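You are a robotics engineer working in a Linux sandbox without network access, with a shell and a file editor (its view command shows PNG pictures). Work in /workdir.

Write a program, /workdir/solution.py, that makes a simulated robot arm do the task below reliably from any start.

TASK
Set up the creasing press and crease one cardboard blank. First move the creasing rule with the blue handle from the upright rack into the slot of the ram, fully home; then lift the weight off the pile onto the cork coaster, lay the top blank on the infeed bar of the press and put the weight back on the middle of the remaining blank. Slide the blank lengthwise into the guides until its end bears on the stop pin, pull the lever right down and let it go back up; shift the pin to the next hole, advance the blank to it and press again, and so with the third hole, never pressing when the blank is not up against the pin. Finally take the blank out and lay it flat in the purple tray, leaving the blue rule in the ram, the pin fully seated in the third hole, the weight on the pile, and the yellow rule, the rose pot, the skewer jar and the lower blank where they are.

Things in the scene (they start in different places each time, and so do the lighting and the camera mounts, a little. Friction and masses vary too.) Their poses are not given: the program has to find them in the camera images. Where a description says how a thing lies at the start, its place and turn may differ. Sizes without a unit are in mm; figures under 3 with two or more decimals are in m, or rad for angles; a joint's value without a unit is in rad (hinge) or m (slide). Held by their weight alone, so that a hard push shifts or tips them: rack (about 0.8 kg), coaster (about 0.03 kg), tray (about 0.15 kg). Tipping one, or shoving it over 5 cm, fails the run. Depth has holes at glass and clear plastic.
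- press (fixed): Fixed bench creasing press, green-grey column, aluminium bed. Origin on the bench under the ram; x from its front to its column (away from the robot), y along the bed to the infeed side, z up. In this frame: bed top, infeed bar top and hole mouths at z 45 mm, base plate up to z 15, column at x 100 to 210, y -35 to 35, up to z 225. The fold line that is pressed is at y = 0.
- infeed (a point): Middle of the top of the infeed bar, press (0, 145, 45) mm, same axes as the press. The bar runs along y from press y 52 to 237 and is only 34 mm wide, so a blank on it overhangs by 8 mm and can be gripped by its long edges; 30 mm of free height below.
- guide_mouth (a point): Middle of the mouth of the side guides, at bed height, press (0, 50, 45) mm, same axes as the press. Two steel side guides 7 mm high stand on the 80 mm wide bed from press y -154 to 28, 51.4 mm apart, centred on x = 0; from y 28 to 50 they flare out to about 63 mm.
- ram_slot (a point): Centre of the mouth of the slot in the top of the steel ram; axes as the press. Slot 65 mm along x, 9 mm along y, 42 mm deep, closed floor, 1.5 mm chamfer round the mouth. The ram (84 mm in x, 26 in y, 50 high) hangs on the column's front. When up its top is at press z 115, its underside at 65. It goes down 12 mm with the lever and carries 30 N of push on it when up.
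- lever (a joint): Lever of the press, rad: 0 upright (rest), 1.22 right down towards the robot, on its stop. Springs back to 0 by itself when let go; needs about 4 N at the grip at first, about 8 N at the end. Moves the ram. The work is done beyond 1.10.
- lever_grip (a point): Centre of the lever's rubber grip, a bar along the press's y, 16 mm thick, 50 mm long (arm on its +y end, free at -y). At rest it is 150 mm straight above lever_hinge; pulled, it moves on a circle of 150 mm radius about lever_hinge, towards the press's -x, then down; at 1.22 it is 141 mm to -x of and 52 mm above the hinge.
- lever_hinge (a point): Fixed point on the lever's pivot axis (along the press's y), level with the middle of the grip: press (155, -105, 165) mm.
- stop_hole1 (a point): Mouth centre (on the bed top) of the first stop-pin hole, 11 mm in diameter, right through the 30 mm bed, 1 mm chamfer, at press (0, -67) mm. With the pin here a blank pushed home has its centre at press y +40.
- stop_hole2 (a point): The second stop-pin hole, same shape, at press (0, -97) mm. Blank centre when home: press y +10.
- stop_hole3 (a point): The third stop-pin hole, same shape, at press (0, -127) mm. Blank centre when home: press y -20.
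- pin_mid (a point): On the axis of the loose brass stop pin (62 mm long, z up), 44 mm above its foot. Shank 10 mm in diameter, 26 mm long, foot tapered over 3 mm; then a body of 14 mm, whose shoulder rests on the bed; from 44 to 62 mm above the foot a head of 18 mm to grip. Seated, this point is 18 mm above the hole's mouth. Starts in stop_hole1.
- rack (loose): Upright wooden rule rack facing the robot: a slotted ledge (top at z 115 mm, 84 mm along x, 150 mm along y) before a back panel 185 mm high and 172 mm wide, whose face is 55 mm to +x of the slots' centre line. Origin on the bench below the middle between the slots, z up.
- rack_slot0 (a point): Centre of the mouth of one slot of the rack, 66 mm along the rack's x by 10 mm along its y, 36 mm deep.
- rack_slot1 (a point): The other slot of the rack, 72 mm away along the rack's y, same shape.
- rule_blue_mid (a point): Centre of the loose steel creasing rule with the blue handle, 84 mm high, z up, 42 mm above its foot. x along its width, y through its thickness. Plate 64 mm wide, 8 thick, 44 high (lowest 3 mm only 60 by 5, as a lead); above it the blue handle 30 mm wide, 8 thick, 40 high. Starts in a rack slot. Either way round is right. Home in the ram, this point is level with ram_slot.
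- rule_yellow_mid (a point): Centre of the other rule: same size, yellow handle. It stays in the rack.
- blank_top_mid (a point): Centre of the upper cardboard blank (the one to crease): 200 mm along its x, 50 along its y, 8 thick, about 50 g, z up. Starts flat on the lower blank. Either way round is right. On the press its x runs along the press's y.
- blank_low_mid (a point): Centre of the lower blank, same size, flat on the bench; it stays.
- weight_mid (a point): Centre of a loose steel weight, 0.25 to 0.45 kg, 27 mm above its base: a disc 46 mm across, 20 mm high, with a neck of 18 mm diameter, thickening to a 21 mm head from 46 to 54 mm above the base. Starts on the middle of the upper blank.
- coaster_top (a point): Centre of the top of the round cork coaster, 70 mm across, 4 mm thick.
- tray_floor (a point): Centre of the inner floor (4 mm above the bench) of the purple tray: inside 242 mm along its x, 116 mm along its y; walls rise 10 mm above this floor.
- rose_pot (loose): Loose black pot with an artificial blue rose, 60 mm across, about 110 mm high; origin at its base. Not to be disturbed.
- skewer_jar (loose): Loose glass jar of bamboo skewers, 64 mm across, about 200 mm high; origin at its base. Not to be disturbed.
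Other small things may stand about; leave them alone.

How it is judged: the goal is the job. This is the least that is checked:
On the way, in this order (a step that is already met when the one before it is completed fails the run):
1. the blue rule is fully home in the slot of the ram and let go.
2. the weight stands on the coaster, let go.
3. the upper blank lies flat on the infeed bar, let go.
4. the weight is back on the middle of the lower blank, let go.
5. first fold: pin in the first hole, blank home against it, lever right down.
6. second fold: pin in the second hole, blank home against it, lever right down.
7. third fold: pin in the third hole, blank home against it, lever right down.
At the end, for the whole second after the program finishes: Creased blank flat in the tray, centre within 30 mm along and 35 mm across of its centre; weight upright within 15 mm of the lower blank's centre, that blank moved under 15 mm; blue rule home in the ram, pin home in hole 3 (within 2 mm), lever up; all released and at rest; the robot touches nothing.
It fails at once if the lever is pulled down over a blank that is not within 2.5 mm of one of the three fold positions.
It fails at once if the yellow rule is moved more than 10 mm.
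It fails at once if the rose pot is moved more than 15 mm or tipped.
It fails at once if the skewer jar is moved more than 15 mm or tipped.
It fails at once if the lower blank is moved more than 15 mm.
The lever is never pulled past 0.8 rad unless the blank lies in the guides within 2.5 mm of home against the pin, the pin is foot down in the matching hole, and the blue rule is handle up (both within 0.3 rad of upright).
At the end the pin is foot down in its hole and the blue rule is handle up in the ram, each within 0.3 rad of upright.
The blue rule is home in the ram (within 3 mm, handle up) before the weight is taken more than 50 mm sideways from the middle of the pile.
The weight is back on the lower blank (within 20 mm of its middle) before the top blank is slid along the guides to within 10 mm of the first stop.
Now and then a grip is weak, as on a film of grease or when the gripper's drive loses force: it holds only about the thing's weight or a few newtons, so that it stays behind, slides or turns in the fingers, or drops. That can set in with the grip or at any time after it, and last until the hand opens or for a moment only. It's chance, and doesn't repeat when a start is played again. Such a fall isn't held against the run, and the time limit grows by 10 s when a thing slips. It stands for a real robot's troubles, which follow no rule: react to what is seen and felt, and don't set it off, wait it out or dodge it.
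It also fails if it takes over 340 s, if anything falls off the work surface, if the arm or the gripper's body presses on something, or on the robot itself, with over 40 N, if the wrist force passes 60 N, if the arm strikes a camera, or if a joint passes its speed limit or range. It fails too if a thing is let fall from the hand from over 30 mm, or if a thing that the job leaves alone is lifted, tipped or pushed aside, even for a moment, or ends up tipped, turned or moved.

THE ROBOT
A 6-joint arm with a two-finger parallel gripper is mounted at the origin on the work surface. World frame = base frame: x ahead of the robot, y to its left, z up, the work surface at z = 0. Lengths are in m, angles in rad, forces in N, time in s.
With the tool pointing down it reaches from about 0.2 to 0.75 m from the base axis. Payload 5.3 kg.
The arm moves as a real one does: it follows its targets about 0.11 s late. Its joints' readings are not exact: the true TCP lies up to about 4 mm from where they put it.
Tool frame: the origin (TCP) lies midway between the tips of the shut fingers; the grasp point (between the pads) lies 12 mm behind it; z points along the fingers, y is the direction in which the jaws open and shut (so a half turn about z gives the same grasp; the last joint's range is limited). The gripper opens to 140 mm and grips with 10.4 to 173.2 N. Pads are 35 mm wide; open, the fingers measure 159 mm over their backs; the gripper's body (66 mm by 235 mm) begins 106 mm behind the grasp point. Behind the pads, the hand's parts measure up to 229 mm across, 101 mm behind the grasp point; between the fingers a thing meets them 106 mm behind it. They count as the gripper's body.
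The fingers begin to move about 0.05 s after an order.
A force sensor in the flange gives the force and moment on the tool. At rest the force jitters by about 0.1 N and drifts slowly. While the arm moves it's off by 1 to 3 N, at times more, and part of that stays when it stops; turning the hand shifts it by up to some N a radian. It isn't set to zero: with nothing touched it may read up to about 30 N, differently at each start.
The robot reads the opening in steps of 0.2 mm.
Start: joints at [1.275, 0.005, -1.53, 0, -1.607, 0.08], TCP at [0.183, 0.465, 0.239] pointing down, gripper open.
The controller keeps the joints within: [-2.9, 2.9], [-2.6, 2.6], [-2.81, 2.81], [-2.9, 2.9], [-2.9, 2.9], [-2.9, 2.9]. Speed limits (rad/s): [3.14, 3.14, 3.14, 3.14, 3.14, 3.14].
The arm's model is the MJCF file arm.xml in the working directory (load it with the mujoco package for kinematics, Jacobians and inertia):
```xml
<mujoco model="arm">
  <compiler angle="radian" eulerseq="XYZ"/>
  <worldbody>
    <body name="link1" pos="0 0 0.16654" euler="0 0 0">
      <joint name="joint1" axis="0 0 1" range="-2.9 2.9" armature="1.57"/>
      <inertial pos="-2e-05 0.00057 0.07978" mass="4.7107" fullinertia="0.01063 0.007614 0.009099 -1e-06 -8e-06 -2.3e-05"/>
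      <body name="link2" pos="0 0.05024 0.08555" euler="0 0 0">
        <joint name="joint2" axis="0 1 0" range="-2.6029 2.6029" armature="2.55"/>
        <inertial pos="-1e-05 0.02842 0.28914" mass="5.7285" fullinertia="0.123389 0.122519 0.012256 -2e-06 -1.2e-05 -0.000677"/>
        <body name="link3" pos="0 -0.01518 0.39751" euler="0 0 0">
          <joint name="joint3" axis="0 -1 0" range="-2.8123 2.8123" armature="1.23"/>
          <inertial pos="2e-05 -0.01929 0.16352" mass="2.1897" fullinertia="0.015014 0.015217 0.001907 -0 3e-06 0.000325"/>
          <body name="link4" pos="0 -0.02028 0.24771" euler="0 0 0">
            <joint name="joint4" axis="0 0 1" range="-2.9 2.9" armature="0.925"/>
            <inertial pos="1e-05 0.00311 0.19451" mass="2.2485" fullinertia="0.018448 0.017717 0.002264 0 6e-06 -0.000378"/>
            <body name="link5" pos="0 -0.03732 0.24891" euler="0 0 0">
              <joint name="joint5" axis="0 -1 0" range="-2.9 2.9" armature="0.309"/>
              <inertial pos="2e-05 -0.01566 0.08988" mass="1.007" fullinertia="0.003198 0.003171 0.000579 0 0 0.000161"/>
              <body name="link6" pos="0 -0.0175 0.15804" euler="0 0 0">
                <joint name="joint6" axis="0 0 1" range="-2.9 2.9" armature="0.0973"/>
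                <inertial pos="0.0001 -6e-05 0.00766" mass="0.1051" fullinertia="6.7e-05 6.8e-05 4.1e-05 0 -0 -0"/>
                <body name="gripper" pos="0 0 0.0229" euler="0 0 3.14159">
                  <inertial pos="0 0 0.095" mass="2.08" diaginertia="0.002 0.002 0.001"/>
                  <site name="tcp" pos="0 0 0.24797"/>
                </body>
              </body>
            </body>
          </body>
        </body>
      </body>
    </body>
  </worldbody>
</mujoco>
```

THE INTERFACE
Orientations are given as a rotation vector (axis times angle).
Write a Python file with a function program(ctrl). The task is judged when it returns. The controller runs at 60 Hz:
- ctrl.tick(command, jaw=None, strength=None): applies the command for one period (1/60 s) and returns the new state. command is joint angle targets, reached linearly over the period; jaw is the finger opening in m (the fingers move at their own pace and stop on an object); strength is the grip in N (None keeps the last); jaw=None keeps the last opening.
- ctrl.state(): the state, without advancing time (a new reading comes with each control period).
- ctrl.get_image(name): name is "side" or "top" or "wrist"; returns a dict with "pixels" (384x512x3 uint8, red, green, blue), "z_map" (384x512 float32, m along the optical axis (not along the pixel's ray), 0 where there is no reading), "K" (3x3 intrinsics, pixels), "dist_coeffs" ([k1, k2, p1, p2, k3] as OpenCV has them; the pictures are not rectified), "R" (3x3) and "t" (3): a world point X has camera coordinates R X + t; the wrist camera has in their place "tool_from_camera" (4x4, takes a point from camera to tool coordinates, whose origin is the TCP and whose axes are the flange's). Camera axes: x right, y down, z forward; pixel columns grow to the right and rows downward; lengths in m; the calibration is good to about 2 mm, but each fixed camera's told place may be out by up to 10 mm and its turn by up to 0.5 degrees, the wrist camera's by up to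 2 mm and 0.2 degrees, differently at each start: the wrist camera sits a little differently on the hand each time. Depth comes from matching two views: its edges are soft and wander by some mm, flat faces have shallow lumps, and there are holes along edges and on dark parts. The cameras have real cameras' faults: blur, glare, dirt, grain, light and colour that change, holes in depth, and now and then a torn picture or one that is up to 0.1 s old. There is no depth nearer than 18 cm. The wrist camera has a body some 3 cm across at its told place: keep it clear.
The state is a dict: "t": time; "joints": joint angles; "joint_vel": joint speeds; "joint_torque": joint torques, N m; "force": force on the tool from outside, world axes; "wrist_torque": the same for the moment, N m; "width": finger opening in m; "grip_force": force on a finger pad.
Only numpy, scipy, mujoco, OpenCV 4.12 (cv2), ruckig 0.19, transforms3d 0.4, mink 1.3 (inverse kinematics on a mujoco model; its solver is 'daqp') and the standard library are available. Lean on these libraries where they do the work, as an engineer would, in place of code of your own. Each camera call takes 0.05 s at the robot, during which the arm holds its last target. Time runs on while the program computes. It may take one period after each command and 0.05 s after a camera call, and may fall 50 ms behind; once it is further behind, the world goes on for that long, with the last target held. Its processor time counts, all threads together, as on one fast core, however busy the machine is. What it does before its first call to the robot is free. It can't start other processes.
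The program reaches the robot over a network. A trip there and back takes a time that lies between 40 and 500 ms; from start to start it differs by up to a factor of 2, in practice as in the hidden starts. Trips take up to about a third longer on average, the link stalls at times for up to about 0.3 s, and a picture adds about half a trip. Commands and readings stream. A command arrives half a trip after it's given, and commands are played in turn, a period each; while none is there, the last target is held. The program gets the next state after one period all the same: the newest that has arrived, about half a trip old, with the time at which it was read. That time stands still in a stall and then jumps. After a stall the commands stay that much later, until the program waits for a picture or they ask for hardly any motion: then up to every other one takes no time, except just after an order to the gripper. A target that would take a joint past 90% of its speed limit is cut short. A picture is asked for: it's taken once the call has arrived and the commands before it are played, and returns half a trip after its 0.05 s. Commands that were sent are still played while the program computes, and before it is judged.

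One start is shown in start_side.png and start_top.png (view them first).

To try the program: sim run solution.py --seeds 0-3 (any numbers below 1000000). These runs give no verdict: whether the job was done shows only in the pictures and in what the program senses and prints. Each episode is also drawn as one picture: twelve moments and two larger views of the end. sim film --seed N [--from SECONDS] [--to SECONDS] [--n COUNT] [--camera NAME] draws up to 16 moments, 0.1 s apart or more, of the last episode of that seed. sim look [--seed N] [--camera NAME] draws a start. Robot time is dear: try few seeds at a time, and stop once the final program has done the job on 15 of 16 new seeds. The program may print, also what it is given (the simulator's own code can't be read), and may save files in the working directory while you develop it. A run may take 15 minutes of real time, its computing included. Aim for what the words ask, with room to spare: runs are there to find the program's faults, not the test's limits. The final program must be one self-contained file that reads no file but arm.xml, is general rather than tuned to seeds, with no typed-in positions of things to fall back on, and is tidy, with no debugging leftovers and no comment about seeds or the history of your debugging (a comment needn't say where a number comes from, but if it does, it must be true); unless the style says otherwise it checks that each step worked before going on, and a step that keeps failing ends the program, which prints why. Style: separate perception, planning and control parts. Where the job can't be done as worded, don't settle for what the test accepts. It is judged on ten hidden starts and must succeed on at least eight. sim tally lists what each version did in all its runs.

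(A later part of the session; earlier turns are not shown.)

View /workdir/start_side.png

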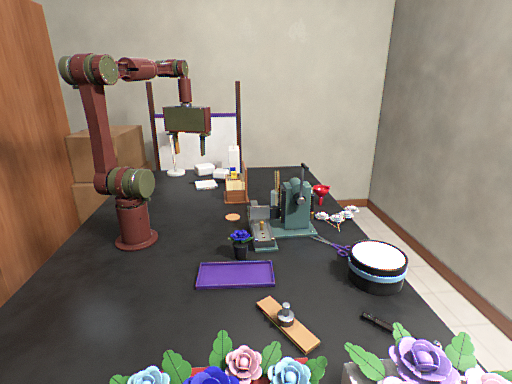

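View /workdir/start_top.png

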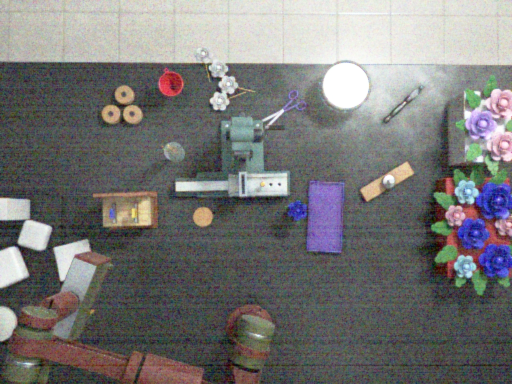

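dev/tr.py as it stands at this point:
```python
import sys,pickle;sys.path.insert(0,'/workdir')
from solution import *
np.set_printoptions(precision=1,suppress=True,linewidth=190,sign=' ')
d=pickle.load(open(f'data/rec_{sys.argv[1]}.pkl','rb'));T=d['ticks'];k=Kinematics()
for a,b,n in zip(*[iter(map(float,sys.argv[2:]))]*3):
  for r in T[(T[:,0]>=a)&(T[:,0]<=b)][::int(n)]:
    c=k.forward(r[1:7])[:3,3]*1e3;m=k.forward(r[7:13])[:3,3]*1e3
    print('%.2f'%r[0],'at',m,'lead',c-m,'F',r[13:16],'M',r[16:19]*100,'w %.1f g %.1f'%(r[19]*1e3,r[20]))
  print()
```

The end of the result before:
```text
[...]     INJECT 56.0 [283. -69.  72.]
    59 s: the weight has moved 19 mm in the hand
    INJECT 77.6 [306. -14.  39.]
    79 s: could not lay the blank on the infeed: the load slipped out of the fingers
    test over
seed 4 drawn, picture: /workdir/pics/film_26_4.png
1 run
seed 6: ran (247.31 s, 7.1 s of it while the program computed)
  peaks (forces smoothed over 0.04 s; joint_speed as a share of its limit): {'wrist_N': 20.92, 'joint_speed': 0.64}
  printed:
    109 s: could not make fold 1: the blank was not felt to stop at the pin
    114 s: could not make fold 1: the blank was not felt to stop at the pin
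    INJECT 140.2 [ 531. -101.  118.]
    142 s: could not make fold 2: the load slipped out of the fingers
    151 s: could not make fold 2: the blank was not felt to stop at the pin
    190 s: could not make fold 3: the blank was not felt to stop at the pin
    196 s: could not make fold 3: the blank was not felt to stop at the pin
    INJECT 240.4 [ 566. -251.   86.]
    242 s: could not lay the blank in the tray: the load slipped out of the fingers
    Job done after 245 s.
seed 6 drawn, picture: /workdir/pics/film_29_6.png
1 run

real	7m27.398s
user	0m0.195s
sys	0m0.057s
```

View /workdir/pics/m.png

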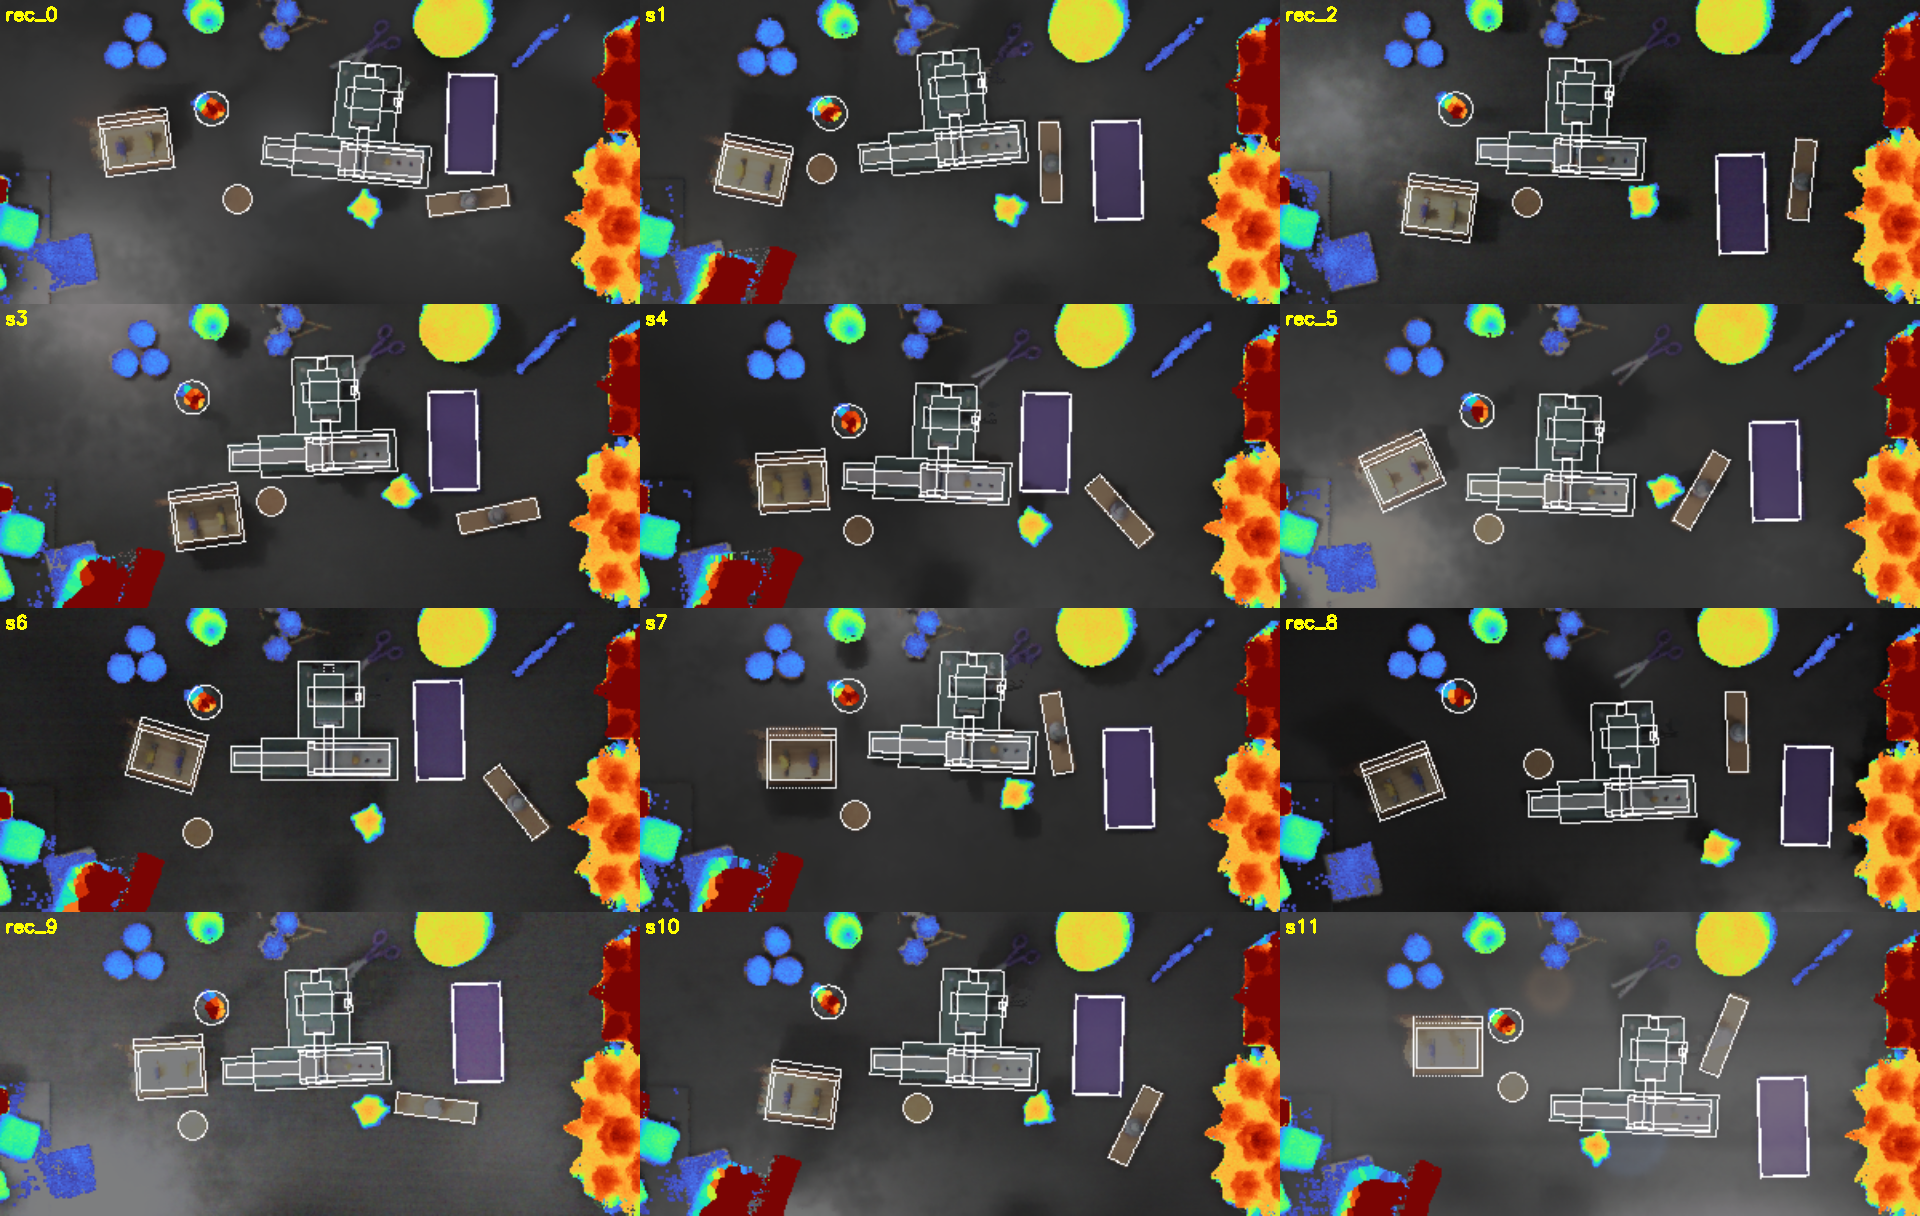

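```bash
cd /workdir; awk -F- '$1>30' data/ev_1.txt | grep -v 'choose_grasp.*None' | cut -c1-190; grep -c choose_grasp data/ev_1.txt; echo;  awk -F- '$1>30 && $1<48' data/ev_3.txt | cut -c1-170; echo; grep -E 'feel\(\[.*45|blank_front|fallen|find_blank' data/ev_6.txt | cut -c1-150; python dev/tr.py 6 105 109 8; python dev/vw.py 1 7 8 10 12 13 14; cp pics/m.png pics/m0.png; python dev/vw.py 3 c 6 8 9 11
```

View /workdir/pics/m0.png

View /workdir/pics/m.png

```text
  30.2-  30.2 v6 cpu0.02 pose_in_hand(. . blue rule .) -> None
  30.2-  32.6 v6 cpu0.26 place(blue rule [545.0 -18.1 73.9 y3.8 t0.0] 73) -> EXC
  35.0-  35.0 v7 cpu0.00 fit_outline([494.1 41.6 180.6 y10.5 t0.0] . 60 14 0) -> ([494.1 41.6 60.8 y10.5 t0.0] 0.00)
  35.0-  35.0 v7 cpu0.02 top_height(blue rule [494.1 41.6 60.8 y10.5 t0.0] 60) -> nan
  35.6-  35.6 v8 cpu1.67 find_fallen(. . blue rule) -> [437.4 115.1 4.3 y31.0 t90.0]
  33.0-  35.6 v8 cpu1.95 locate(blue rule) -> .
  35.6-  35.6 v8 cpu0.04 choose_grasp(blue rule [347.3 82.7 4.6 y0.0 t90.0] [545.0 -18.1 73.9 y3.8 t0.0] .) -> .
  35.6-  35.6 v8 cpu0.04 choose_grasp(blue rule [313.4 24.1 4.6 y120.0 t90.0] [545.0 -18.1 73.9 y3.8 t0.0] .) -> .
  35.6-  35.6 v8 cpu0.05 choose_grasp(blue rule [327.7 9.8 4.6 y150.0 t90.0] [545.0 -18.1 73.9 y3.8 t0.0] .) -> .
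  35.6-  35.6 v8 cpu0.06 choose_grasp(blue rule [347.3 4.5 4.6 y180.0 t90.0] [545.0 -18.1 73.9 y3.8 t0.0] .) -> .
  35.6-  35.6 v8 cpu0.05 choose_grasp(blue rule [366.8 9.8 4.6 y-150.0 t90.0] [545.0 -18.1 73.9 y3.8 t0.0] .) -> .
  35.6-  35.6 v8 cpu0.05 choose_grasp(blue rule [290.4 33.9 4.6 y30.0 t90.0] [545.0 -18.1 73.9 y3.8 t0.0] .) -> .
  35.6-  35.6 v8 cpu0.05 choose_grasp(blue rule [290.4 -33.9 4.6 y150.0 t90.0] [545.0 -18.1 73.9 y3.8 t0.0] .) -> .
  35.6-  35.6 v8 cpu0.05 choose_grasp(blue rule [310.0 -39.1 4.6 y180.0 t90.0] [545.0 -18.1 73.9 y3.8 t0.0] .) -> .
  35.6-  35.6 v8 cpu0.05 choose_grasp(blue rule [329.6 -33.9 4.6 y-150.0 t90.0] [545.0 -18.1 73.9 y3.8 t0.0] .) -> .
  35.6-  35.6 v8 cpu0.06 choose_grasp(blue rule [329.6 33.9 4.6 y-30.0 t90.0] [545.0 -18.1 73.9 y3.8 t0.0] .) -> .
  35.6-  35.6 v8 cpu0.06 choose_grasp(blue rule [412.5 264.4 4.6 y0.0 t90.0] [545.0 -18.1 73.9 y3.8 t0.0] .) -> .
  35.6-  35.6 v8 cpu0.06 choose_grasp(blue rule [446.3 205.8 4.6 y-120.0 t90.0] [545.0 -18.1 73.9 y3.8 t0.0] .) -> .
  35.6-  35.6 v8 cpu0.04 choose_grasp(blue rule [451.6 225.3 4.6 y-90.0 t90.0] [545.0 -18.1 73.9 y3.8 t0.0] .) -> .
  35.6-  35.6 v8 cpu0.05 choose_grasp(blue rule [432.0 259.2 4.6 y-30.0 t90.0] [545.0 -18.1 73.9 y3.8 t0.0] .) -> .
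  35.6-  35.6 v8 cpu0.04 choose_grasp(blue rule [342.3 226.1 4.6 y0.0 t90.0] [545.0 -18.1 73.9 y3.8 t0.0] .) -> .
  35.6-  35.6 v8 cpu0.05 choose_grasp(blue rule [322.7 220.8 4.6 y30.0 t90.0] [545.0 -18.1 73.9 y3.8 t0.0] .) -> .
  35.6-  35.6 v8 cpu0.04 choose_grasp(blue rule [303.1 187.0 4.6 y90.0 t90.0] [545.0 -18.1 73.9 y3.8 t0.0] .) -> .
  35.6-  35.6 v8 cpu0.04 choose_grasp(blue rule [342.3 147.9 4.6 y180.0 t90.0] [545.0 -18.1 73.9 y3.8 t0.0] .) -> .
  35.6-  35.6 v8 cpu0.04 choose_grasp(blue rule [361.8 153.1 4.6 y-150.0 t90.0] [545.0 -18.1 73.9 y3.8 t0.0] .) -> .
  35.6-  35.6 v8 cpu0.04 choose_grasp(blue rule [376.1 167.4 4.6 y-120.0 t90.0] [545.0 -18.1 73.9 y3.8 t0.0] .) -> .
  35.6-  35.6 v8 cpu0.06 choose_grasp(blue rule [267.9 72.8 4.6 y0.0 t90.0] [545.0 -18.1 73.9 y3.8 t0.0] .) -> .
  35.6-  35.6 v8 cpu0.04 choose_grasp(blue rule [248.3 67.5 4.6 y30.0 t90.0] [545.0 -18.1 73.9 y3.8 t0.0] .) -> .
  35.6-  35.6 v8 cpu0.04 choose_grasp(blue rule [234.0 53.2 4.6 y60.0 t90.0] [545.0 -18.1 73.9 y3.8 t0.0] .) -> .
  35.6-  35.6 v8 cpu0.03 choose_grasp(blue rule [228.8 33.7 4.6 y90.0 t90.0] [545.0 -18.1 73.9 y3.8 t0.0] .) -> .
  35.6-  35.6 v8 cpu0.03 choose_grasp(blue rule [234.0 14.1 4.6 y120.0 t90.0] [545.0 -18.1 73.9 y3.8 t0.0] .) -> .
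  35.6-  35.6 v8 cpu0.04 choose_grasp(blue rule [248.3 -0.2 4.6 y150.0 t90.0] [545.0 -18.1 73.9 y3.8 t0.0] .) -> .
  35.6-  35.6 v8 cpu0.05 choose_grasp(blue rule [267.9 -5.4 4.6 y180.0 t90.0] [545.0 -18.1 73.9 y3.8 t0.0] .) -> .
  35.6-  35.6 v8 cpu0.05 choose_grasp(blue rule [287.4 -0.2 4.6 y-150.0 t90.0] [545.0 -18.1 73.9 y3.8 t0.0] .) -> .
  35.6-  35.6 v8 cpu0.04 choose_grasp(blue rule [234.0 -14.1 4.6 y60.0 t90.0] [545.0 -18.1 73.9 y3.8 t0.0] .) -> .
  35.6-  35.6 v8 cpu0.03 choose_grasp(blue rule [234.0 -53.2 4.6 y120.0 t90.0] [545.0 -18.1 73.9 y3.8 t0.0] .) -> .
  35.6-  35.6 v8 cpu0.04 choose_grasp(blue rule [248.3 -67.5 4.6 y150.0 t90.0] [545.0 -18.1 73.9 y3.8 t0.0] .) -> .
  35.6-  35.6 v8 cpu0.04 choose_grasp(blue rule [267.9 -72.8 4.6 y180.0 t90.0] [545.0 -18.1 73.9 y3.8 t0.0] .) -> .
  35.6-  35.6 v8 cpu0.06 choose_grasp(blue rule [287.4 0.2 4.6 y-30.0 t90.0] [545.0 -18.1 73.9 y3.8 t0.0] .) -> .
  35.6-  35.6 v8 cpu0.04 choose_grasp(blue rule [348.7 290.7 4.6 y0.0 t90.0] [545.0 -18.1 73.9 y3.8 t0.0] .) -> .
  35.6-  35.6 v8 cpu0.04 choose_grasp(blue rule [329.2 285.5 4.6 y30.0 t90.0] [545.0 -18.1 73.9 y3.8 t0.0] .) -> .
  35.6-  35.6 v8 cpu0.04 choose_grasp(blue rule [314.8 271.1 4.6 y60.0 t90.0] [545.0 -18.1 73.9 y3.8 t0.0] .) -> .
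  35.6-  35.6 v8 cpu0.04 choose_grasp(blue rule [368.3 217.7 4.6 y-150.0 t90.0] [545.0 -18.1 73.9 y3.8 t0.0] .) -> .
  35.6-  35.6 v8 cpu0.05 choose_grasp(blue rule [382.6 232.0 4.6 y-120.0 t90.0] [545.0 -18.1 73.9 y3.8 t0.0] .) -> .
  35.6-  35.6 v8 cpu0.05 choose_grasp(blue rule [387.8 251.6 4.6 y-90.0 t90.0] [545.0 -18.1 73.9 y3.8 t0.0] .) -> .
  35.6-  35.6 v8 cpu0.04 choose_grasp(blue rule [381.2 314.1 4.6 y0.0 t90.0] [545.0 -18.1 73.9 y3.8 t0.0] .) -> .
  35.6-  35.6 v8 cpu0.05 choose_grasp(blue rule [361.6 308.9 4.6 y30.0 t90.0] [545.0 -18.1 73.9 y3.8 t0.0] .) -> .
  35.6-  35.6 v8 cpu0.05 choose_grasp(blue rule [415.0 255.4 4.6 y-120.0 t90.0] [545.0 -18.1 73.9 y3.8 t0.0] .) -> .
  35.6-  35.6 v8 cpu0.05 choose_grasp(blue rule [420.3 275.0 4.6 y-90.0 t90.0] [545.0 -18.1 73.9 y3.8 t0.0] .) -> .
  33.0-  35.6 v8 cpu7.13 transfer(blue rule [545.0 -18.1 73.9 y3.8 t0.0] 73 4) -> EXC
  41.4-  41.4 v9 cpu0.00 fit_outline([437.4 115.1 4.3 y31.0 t90.0] . 3.71 14 0) -> ([437.4 115.1 4.4 y31.0 t0.0] 0.00)
  41.4-  41.4 v9 cpu0.01 top_height(blue rule [437.4 115.1 4.4 y31.0 t0.0] 3.71) -> nan
  42.2-  42.2 v10 cpu1.17 find_fallen(. . blue rule) -> [467.2 315.9 0.7 y104.8 t90.0]
  35.6-  42.2 v10 cpu1.41 locate(blue rule) -> EXC
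  35.6-  42.2 v10 cpu1.41 transfer(blue rule [545.0 -18.1 73.9 y3.8 t0.0] 73 4) -> EXC
  45.1-  45.1 v11 cpu0.00 fit_outline([467.2 315.9 0.7 y104.8 t90.0] . 0.09 14 0) -> ([467.2 315.9 0.9 y104.8 t0.0] 0.00)
  45.1-  45.1 v11 cpu0.01 top_height(blue rule [467.2 315.9 0.9 y104.8 t0.0] 0.09) -> nan
  45.8-  45.8 v12 cpu0.61 find_fallen(. . blue rule) -> [469.0 333.6 0.6 y67.1 t90.0]
  42.2-  45.8 v12 cpu0.80 locate(blue rule) -> .
  45.8-  45.8 v12 cpu0.03 choose_grasp(blue rule [381.2 314.1 4.9 y0.0 t90.0] [545.0 -18.1 73.9 y3.8 t0.0] .) -> .
  45.8-  45.8 v12 cpu0.03 choose_grasp(blue rule [361.6 308.9 4.9 y30.0 t90.0] [545.0 -18.1 73.9 y3.8 t0.0] .) -> .
  45.8-  45.8 v12 cpu0.03 choose_grasp(blue rule [415.0 255.4 4.9 y-120.0 t90.0] [545.0 -18.1 73.9 y3.8 t0.0] .) -> .
  45.8-  45.8 v12 cpu0.03 choose_grasp(blue rule [420.3 275.0 4.9 y-90.0 t90.0] [545.0 -18.1 73.9 y3.8 t0.0] .) -> .
  45.8-  45.8 v12 cpu0.03 choose_grasp(blue rule [343.9 359.5 4.9 y0.0 t90.0] [545.0 -18.1 73.9 y3.8 t0.0] .) -> .
  45.8-  45.8 v12 cpu0.03 choose_grasp(blue rule [324.3 354.2 4.9 y30.0 t90.0] [545.0 -18.1 73.9 y3.8 t0.0] .) -> .
  45.8-  45.8 v12 cpu0.03 choose_grasp(blue rule [310.0 339.9 4.9 y60.0 t90.0] [545.0 -18.1 73.9 y3.8 t0.0] .) -> .
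  45.8-  45.8 v12 cpu0.03 choose_grasp(blue rule [363.4 286.5 4.9 y-150.0 t90.0] [545.0 -18.1 73.9 y3.8 t0.0] .) -> .
  45.8-  45.8 v12 cpu0.02 choose_grasp(blue rule [377.8 300.8 4.9 y-120.0 t90.0] [545.0 -18.1 73.9 y3.8 t0.0] .) -> .
  45.8-  45.8 v12 cpu0.02 choose_grasp(blue rule [383.0 320.4 4.9 y-90.0 t90.0] [545.0 -18.1 73.9 y3.8 t0.0] .) -> .
  45.8-  45.8 v12 cpu0.03 choose_grasp(blue rule [314.6 332.2 4.9 y0.0 t90.0] [545.0 -18.1 73.9 y3.8 t0.0] .) -> .
  45.8-  45.8 v12 cpu0.03 choose_grasp(blue rule [295.1 327.0 4.9 y30.0 t90.0] [545.0 -18.1 73.9 y3.8 t0.0] .) -> .
  45.8-  45.8 v12 cpu0.03 choose_grasp(blue rule [280.8 312.7 4.9 y60.0 t90.0] [545.0 -18.1 73.9 y3.8 t0.0] .) -> .
  45.8-  45.8 v12 cpu0.03 choose_grasp(blue rule [334.2 259.2 4.9 y-150.0 t90.0] [545.0 -18.1 73.9 y3.8 t0.0] .) -> .
  45.8-  45.8 v12 cpu0.02 choose_grasp(blue rule [348.5 273.5 4.9 y-120.0 t90.0] [545.0 -18.1 73.9 y3.8 t0.0] .) -> .
  45.8-  45.8 v12 cpu0.03 choose_grasp(blue rule [353.7 293.1 4.9 y-90.0 t90.0] [545.0 -18.1 73.9 y3.8 t0.0] .) -> .
  45.8-  45.8 v12 cpu0.03 choose_grasp(blue rule [301.3 399.9 4.9 y0.0 t90.0] [545.0 -18.1 73.9 y3.8 t0.0] .) -> .
  45.8-  45.8 v12 cpu0.02 choose_grasp(blue rule [281.7 394.6 4.9 y30.0 t90.0] [545.0 -18.1 73.9 y3.8 t0.0] .) -> .
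  45.8-  45.8 v12 cpu0.03 choose_grasp(blue rule [267.4 380.3 4.9 y60.0 t90.0] [545.0 -18.1 73.9 y3.8 t0.0] .) -> .
  45.8-  45.8 v12 cpu0.03 choose_grasp(blue rule [301.3 321.6 4.9 y180.0 t90.0] [545.0 -18.1 73.9 y3.8 t0.0] .) -> .
  45.8-  45.8 v12 cpu0.03 choose_grasp(blue rule [320.8 326.9 4.9 y-150.0 t90.0] [545.0 -18.1 73.9 y3.8 t0.0] .) -> .
  45.8-  45.8 v12 cpu0.03 choose_grasp(blue rule [335.1 341.2 4.9 y-120.0 t90.0] [545.0 -18.1 73.9 y3.8 t0.0] .) -> .
  45.8-  45.8 v12 cpu0.02 choose_grasp(blue rule [340.4 360.7 4.9 y-90.0 t90.0] [545.0 -18.1 73.9 y3.8 t0.0] .) -> .
  45.8-  45.8 v12 cpu0.02 choose_grasp(blue rule [285.4 305.0 4.9 y0.0 t90.0] [545.0 -18.1 73.9 y3.8 t0.0] .) -> .
  45.8-  45.8 v12 cpu0.02 choose_grasp(blue rule [265.8 299.7 4.9 y30.0 t90.0] [545.0 -18.1 73.9 y3.8 t0.0] .) -> .
  45.8-  45.8 v12 cpu0.03 choose_grasp(blue rule [251.5 285.4 4.9 y60.0 t90.0] [545.0 -18.1 73.9 y3.8 t0.0] .) -> .
  45.8-  45.8 v12 cpu0.03 choose_grasp(blue rule [285.4 226.7 4.9 y180.0 t90.0] [545.0 -18.1 73.9 y3.8 t0.0] .) -> .
  45.8-  45.8 v12 cpu0.03 choose_grasp(blue rule [304.9 232.0 4.9 y-150.0 t90.0] [545.0 -18.1 73.9 y3.8 t0.0] .) -> .
  45.8-  45.8 v12 cpu0.03 choose_grasp(blue rule [319.2 246.3 4.9 y-120.0 t90.0] [545.0 -18.1 73.9 y3.8 t0.0] .) -> .
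  45.8-  45.8 v12 cpu0.03 choose_grasp(blue rule [324.5 265.8 4.9 y-90.0 t90.0] [545.0 -18.1 73.9 y3.8 t0.0] .) -> .
  45.8-  45.8 v12 cpu0.03 choose_grasp(blue rule [283.8 243.9 4.9 y0.0 t90.0] [545.0 -18.1 73.9 y3.8 t0.0] .) -> .
  45.8-  45.8 v12 cpu0.03 choose_grasp(blue rule [264.3 238.7 4.9 y30.0 t90.0] [545.0 -18.1 73.9 y3.8 t0.0] .) -> .
  45.8-  45.8 v12 cpu0.03 choose_grasp(blue rule [250.0 224.3 4.9 y60.0 t90.0] [545.0 -18.1 73.9 y3.8 t0.0] .) -> .
  45.8-  45.8 v12 cpu0.03 choose_grasp(blue rule [244.7 204.8 4.9 y90.0 t90.0] [545.0 -18.1 73.9 y3.8 t0.0] .) -> .
  45.8-  45.8 v12 cpu0.02 choose_grasp(blue rule [250.0 185.2 4.9 y120.0 t90.0] [545.0 -18.1 73.9 y3.8 t0.0] .) -> .
  45.8-  45.8 v12 cpu0.02 choose_grasp(blue rule [264.3 170.9 4.9 y150.0 t90.0] [545.0 -18.1 73.9 y3.8 t0.0] .) -> .
  45.8-  45.8 v12 cpu0.03 choose_grasp(blue rule [283.8 165.7 4.9 y180.0 t90.0] [545.0 -18.1 73.9 y3.8 t0.0] .) -> .
  45.8-  45.8 v12 cpu0.03 choose_grasp(blue rule [303.4 170.9 4.9 y-150.0 t90.0] [545.0 -18.1 73.9 y3.8 t0.0] .) -> .
  45.8-  45.8 v12 cpu0.03 choose_grasp(blue rule [317.7 185.2 4.9 y-120.0 t90.0] [545.0 -18.1 73.9 y3.8 t0.0] .) -> .
  45.8-  45.8 v12 cpu0.03 choose_grasp(blue rule [275.6 468.3 4.9 y0.0 t90.0] [545.0 -18.1 73.9 y3.8 t0.0] .) -> .
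  45.8-  45.8 v12 cpu0.02 choose_grasp(blue rule [256.0 463.0 4.9 y30.0 t90.0] [545.0 -18.1 73.9 y3.8 t0.0] .) -> .
  45.8-  45.8 v12 cpu0.02 choose_grasp(blue rule [275.6 390.0 4.9 y180.0 t90.0] [545.0 -18.1 73.9 y3.8 t0.0] .) -> .
  45.8-  45.8 v12 cpu0.03 choose_grasp(blue rule [295.1 395.3 4.9 y-150.0 t90.0] [545.0 -18.1 73.9 y3.8 t0.0] .) -> .
  45.8-  45.8 v12 cpu0.02 choose_grasp(blue rule [309.4 409.6 4.9 y-120.0 t90.0] [545.0 -18.1 73.9 y3.8 t0.0] .) -> .
  45.8-  45.8 v12 cpu0.03 choose_grasp(blue rule [314.7 429.2 4.9 y-90.0 t90.0] [545.0 -18.1 73.9 y3.8 t0.0] .) -> .
  45.8-  45.8 v12 cpu0.03 choose_grasp(blue rule [309.4 448.7 4.9 y-60.0 t90.0] [545.0 -18.1 73.9 y3.8 t0.0] .) -> .
  45.8-  45.8 v12 cpu0.03 choose_grasp(blue rule [253.9 434.6 4.9 y0.0 t90.0] [545.0 -18.1 73.9 y3.8 t0.0] .) -> .
  45.8-  45.8 v12 cpu0.03 choose_grasp(blue rule [234.4 429.4 4.9 y30.0 t90.0] [545.0 -18.1 73.9 y3.8 t0.0] .) -> .
  45.8-  45.8 v12 cpu0.02 choose_grasp(blue rule [214.8 395.5 4.9 y90.0 t90.0] [545.0 -18.1 73.9 y3.8 t0.0] .) -> .
  45.8-  45.8 v12 cpu0.02 choose_grasp(blue rule [220.1 375.9 4.9 y120.0 t90.0] [545.0 -18.1 73.9 y3.8 t0.0] .) -> .
  45.8-  45.8 v12 cpu0.02 choose_grasp(blue rule [253.9 356.4 4.9 y180.0 t90.0] [545.0 -18.1 73.9 y3.8 t0.0] .) -> .
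  45.8-  45.8 v12 cpu0.02 choose_grasp(blue rule [273.5 361.6 4.9 y-150.0 t90.0] [545.0 -18.1 73.9 y3.8 t0.0] .) -> .
  45.8-  45.8 v12 cpu0.02 choose_grasp(blue rule [287.8 375.9 4.9 y-120.0 t90.0] [545.0 -18.1 73.9 y3.8 t0.0] .) -> .
  45.8-  45.8 v12 cpu0.03 choose_grasp(blue rule [293.1 395.5 4.9 y-90.0 t90.0] [545.0 -18.1 73.9 y3.8 t0.0] .) -> .
  42.2-  45.8 v12 cpu4.41 transfer(blue rule [545.0 -18.1 73.9 y3.8 t0.0] 73 4) -> EXC
  50.7-  50.7 v13 cpu0.00 fit_outline([469.0 333.6 0.6 y67.1 t90.0] . -0.23 14 0) -> ([469.0 333.6 0.6 y67.1 t0.0] 0.00)
  50.7-  50.7 v13 cpu0.01 top_height(blue rule [469.0 333.6 0.6 y67.1 t0.0] -0.23) -> nan
  51.4-  51.4 v14 cpu0.61 find_fallen(. . blue rule) -> [521.7 324.5 0.6 y-80.7 t90.0]
  45.8-  51.4 v14 cpu0.79 locate(blue rule) -> .
  51.4-  51.4 v14 cpu0.03 choose_grasp(blue rule [521.7 324.5 0.6 y-80.7 t90.0] [545.0 -18.1 73.9 y3.8 t0.0] .) -> .
  55.1-  55.7 v14 cpu0.02 grip(30 60.00) -> False
  51.4-  56.2 v14 cpu0.13 pick(blue rule .) -> EXC
  45.8-  56.2 v14 cpu0.95 transfer(blue rule [545.0 -18.1 73.9 y3.8 t0.0] 73 4) -> EXC
293

  32.8-  32.8 v7 cpu0.43 pose_in_hand(. . blue rule .) -> [529.5 -11.6 116.0 y0.5 t1.7]
  33.5-  33.5 v8 cpu0.42 pose_in_hand(. . blue rule .) -> [529.4 -11.5 115.8 y0.5 t1.5]
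  32.1-  33.5 v8 cpu1.00 check_grasp(blue rule) -> 24.92
  35.4-  35.4 v9 cpu0.03 pose_in_hand(. . blue rule .) -> None
  34.6-  35.4 v9 cpu0.11 check_grasp(blue rule) -> 0.00
  36.1-  37.5 v9 cpu0.09 feel((0 0 -1) ((10 7) (43.50 20) (49.00 5)) 8.00) -> 3.35
  38.0-  38.0 v10 cpu0.03 pose_in_hand(. . blue rule .) -> None
  37.5-  38.0 v10 cpu0.09 check_grasp(blue rule) -> 0.00
  36.1-  38.0 v10 cpu0.18 lower(blue rule [530.1 -12.2 73.9 y0.4 t0.0]) -> False
  39.2-  39.2 v11 cpu0.02 pose_in_hand(. . blue rule .) -> None
  38.9-  39.2 v11 cpu0.06 check_grasp(blue rule) -> 0.00
  39.2-  40.5 v11 cpu0.08 feel((0 0 -1) ((10 7) (43.50 20) (49.00 5)) 8.00) -> 3.53
  40.9-  40.9 v12 cpu0.02 pose_in_hand(. . blue rule .) -> None
  40.5-  40.9 v12 cpu0.06 check_grasp(blue rule) -> 0.00
  39.2-  40.9 v12 cpu0.14 lower(blue rule [530.1 -12.2 73.9 y0.4 t0.0]) -> False
  42.6-  42.6 v13 cpu0.02 pose_in_hand(. . blue rule .) -> None
  41.8-  42.6 v13 cpu0.07 check_grasp(blue rule) -> 0.00
  42.6-  43.9 v13 cpu0.05 feel((0 0 -1) ((10 7) (43.50 20) (49.00 5)) 8.00) -> 3.34
  44.2-  44.2 v14 cpu0.02 pose_in_hand(. . blue rule .) -> None
  43.9-  44.2 v14 cpu0.06 check_grasp(blue rule) -> 0.00
  42.6-  44.2 v14 cpu0.11 lower(blue rule [530.1 -12.2 73.9 y0.4 t0.0]) -> False
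  46.2-  46.2 v15 cpu0.02 pose_in_hand(. . blue rule .) -> None
  45.3-  46.2 v15 cpu0.06 check_grasp(blue rule) -> 0.00
  46.2-  47.2 v15 cpu0.05 feel((0 0 -1) ((10 7) (43.50 20) (49.00 5)) 8.00) -> 3.54
  47.6-  47.6 v16 cpu0.02 pose_in_hand(. . blue rule .) -> None
  47.2-  47.6 v16 cpu0.05 check_grasp(blue rule) -> 0.00
  46.2-  47.6 v16 cpu0.10 lower(blue rule [530.1 -12.2 73.9 y0.4 t0.0]) -> False

 102.7- 105.1 v19 cpu0.18 find_blank_end() -> None
 106.9- 107.9 v19 cpu0.06 feel([-0.03 -1.   -0.  ] ((13.92 45) (22.92 6)) 5.00) -> 5.25
 108.6- 111.0 v20 cpu0.20 find_blank_end() -> None
 112.7- 113.8 v20 cpu0.06 feel([-0.03 -1.   -0.  ] ((10.14 45) (19.14 6)) 5.00) -> 6.53
 114.4- 117.1 v21 cpu0.21 find_blank_end() -> None
 118.8- 121.1 v21 cpu0.15 feel([-0.03 -1.   -0.  ] ((8.38 45) (17.38 6)) 5.00) -> 13.80
 125.1- 125.1 v22 cpu0.02 blank_front(. [531.3 -19.9 0.9 y-1.5 t0.0]) -> -60.96
 144.5- 144.5 v26 cpu2.60 find_fallen(. . stop pin) -> [529.4 -117.4 19.8 y170.0 t0.0]
 148.9- 150.0 v26 cpu0.07 feel([-0.03 -1.   -0.  ] ((34.00 45) (43.00 6)) 5.00) -> 5.86
 150.7- 153.0 v27 cpu0.20 find_blank_end() -> None
 154.7- 157.5 v27 cpu0.22 feel([-0.03 -1.   -0.  ] ((29.71 45) (38.71 6)) 5.00) -> 35.12
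 161.3- 161.3 v28 cpu0.02 blank_front(. [531.2 -20.0 0.9 y-1.5 t0.0]) -> -90.45
 187.7- 188.9 v31 cpu0.07 feel([-0.03 -1.   -0.  ] ((34.00 45) (43.00 6)) 5.00) -> 8.80
 189.5- 191.8 v32 cpu0.18 find_blank_end() -> None
 193.6- 194.9 v32 cpu0.09 feel([-0.03 -1.   -0.  ] ((24.15 45) (33.15 6)) 5.00) -> 10.54
 195.6- 198.2 v33 cpu0.24 find_blank_end() -> None
 200.4- 202.7 v33 cpu0.17 feel([-0.03 -1.   -0.  ] ((9.73 45) (18.73 6)) 5.00) -> 15.18
 206.6- 206.6 v34 cpu0.02 blank_front(. [531.4 -20.1 0.9 y-1.5 t0.0]) -> -120.15
 225.3- 227.8 v36 cpu0.20 find_blank_end() -> None
 232.4- 234.7 v37 cpu0.29 find_blank_end() -> None
 245.1- 245.1 v39 cpu0.56 find_fallen(. . top blank) -> [595.6 -287.3 4.9 y-0.5 t0.0]
105.09 at [ 534.5  106.8  170.9] lead [ 0.1 -0.2  0. ] F [-5.7  1.6  1.1] M [  3.5  19.9   9. ] w 139.9 g 0.0
105.22 at [ 534.5  106.8  170.9] lead [ 0.1 -0.2  0. ] F [-5.4  1.5  0.6] M [  4.6  18.6   7.4] w 139.9 g 0.0
105.36 at [ 534.6  106.8  170.9] lead [-0.2  1.2 -0.5] F [-5.4  1.4  0.9] M [  4.6  19.5   9.1] w 121.4 g 0.0
105.48 at [ 534.4  107.6  170.9] lead [ -0.3   8.3 -15.5] F [-5.8  0.8  0.3] M [  0.2  17.6   8.9] w 85.4 g 0.0
105.62 at [ 534.9  113.9  166.5] lead [  1.7  22.  -52.4] F [-6.4 -1.1  6.9] M [-18.9  25.8   8.1] w 43.0 g 0.0
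105.76 at [ 538.   131.3  134.7] lead [ -1.2  20.  -52.7] F [-6.   2.5  1.4] M [  0.7  23.7   9.3] w 21.5 g 0.0
105.87 at [ 539.   145.5  105.5] lead [ -3.    9.5 -32.3] F [-4.   2.8 -2.2] M [ 22.   13.8   7.2] w 20.2 g 0.0
106.03 at [ 537.8  154.8   83.7] lead [ -1.9   0.5 -15.6] F [-5.7  2.1 -0.4] M [ 13.5  23.    9.3] w 20.0 g 0.0
106.15 at [ 537.5  155.7   78.2] lead [ -1.6  -0.4 -10.4] F [-5.2  1.5  1.2] M [  5.6  19.   10.3] w 20.0 g 0.0
106.29 at [ 536.4  155.6   70.8] lead [-0.6 -0.3 -5.2] F [-5.9  1.6  0.7] M [  5.5  23.    8. ] w 20.0 g 0.0
106.42 at [ 536.1  155.5   68.3] lead [-0.2 -0.2 -8.2] F [-5.5  1.9  1.2] M [  6.1  20.2   7.8] w 20.0 g 0.0
106.56 at [ 536.1  155.5   64.3] lead [ -0.2  -0.2 -10.5] F [-5.5  0.8  1.8] M [  4.5  19.7   8.7] w 20.0 g 0.0
106.69 at [ 535.9  155.4   58. ] lead [ 0.  -0.1 -8.3] F [-5.9  1.5  0.9] M [  4.8  19.6   8.6] w 20.0 g 0.0
106.82 at [ 535.7  155.3   52.3] lead [ 0.2 -0.  -3.4] F [-5.3  1.3  0.9] M [  5.1  20.3   9.1] w 20.0 g 0.0
106.95 at [ 535.7  155.3   49.2] lead [ 0.2 -0.  -0.3] F [-5.6  1.3  0.9] M [  4.3  18.6   9. ] w 20.0 g 0.0
107.09 at [ 535.8  155.4   48.8] lead [ 0.1 -0.1  0.1] F [-5.8  1.5  1. ] M [  4.6  18.8   9.2] w 20.0 g 0.0
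107.22 at [ 535.8  155.4   48.8] lead [ 0.  -0.1  0.1] F [-5.3  1.2  0.9] M [  4.3  20.1   8.2] w 20.0 g 0.0
107.36 at [ 535.8  155.4   48.8] lead [ 0.  -1.   0.1] F [-5.6  1.3  1.1] M [  3.9  19.2   8.5] w 20.0 g 0.0
107.47 at [ 535.8  155.4   48.8] lead [-0.  -3.1  0.1] F [-5.6  1.5  1.4] M [  4.3  19.5   8.8] w 20.0 g 0.0
107.62 at [ 534.6  154.9   47.8] lead [ 1.1 -5.8  1.1] F [-5.9  2.5  1.4] M [ 15.5  21.7   8.5] w 20.0 g 0.0
107.75 at [ 534.   152.4   46.7] lead [ 1.6 -7.4  2.1] F [-5.4  1.9  1.1] M [  8.   18.8   7.9] w 20.0 g 0.0
107.89 at [ 534.6  148.1   46. ] lead [-0.5  2.  -0. ] F [-5.9  4.2  2.6] M [ 65.1  18.4  10. ] w 20.0 g 0.8
108.03 at [ 534.4  145.6   46. ] lead [-0.2  4.9  0.3] F [-5.2 -1.1  3.4] M [-40.6   7.6   6.9] w 20.0 g 0.7
108.15 at [ 534.   146.9   46. ] lead [ 0.7  5.6  2. ] F [-4.8 -1.3  3.4] M [-63.7  -5.8   4.5] w 20.0 g 1.3
108.28 at [ 533.7  149.1   46.2] lead [ 1.8  6.1  4.1] F [-5.4  0.9  0.3] M [  1.3  24.2   9.2] w 20.0 g 0.0
108.42 at [ 536.   153.8   49. ] lead [-0.1  3.   2.7] F [-5.9  0.5  0.9] M [  6.   18.7   8.3] w 20.0 g 0.0
108.56 at [ 536.8  156.7   51.5] lead [-0.8  0.3  0.4] F [-5.7  1.3  1.2] M [  6.3  19.7   8.2] w 20.0 g 0.0
108.68 at [ 536.5  157.4   52.3] lead [-0.6 -0.5  2.4] F [-5.8  1.1  0.8] M [  5.   20.1  10.1] w 20.0 g 0.0
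108.83 at [ 535.9  157.3   53.5] lead [ 0.1 -0.4 12. ] F [-5.7  1.5  0.1] M [  3.7  17.6   8.9] w 20.0 g 0.0
108.96 at [ 534.7  156.9   58.9] lead [  1.2   0.1  12.8] F [-5.6  2.  -1. ] M [  2.8  19.4   8.6] w 20.0 g 0.0
```

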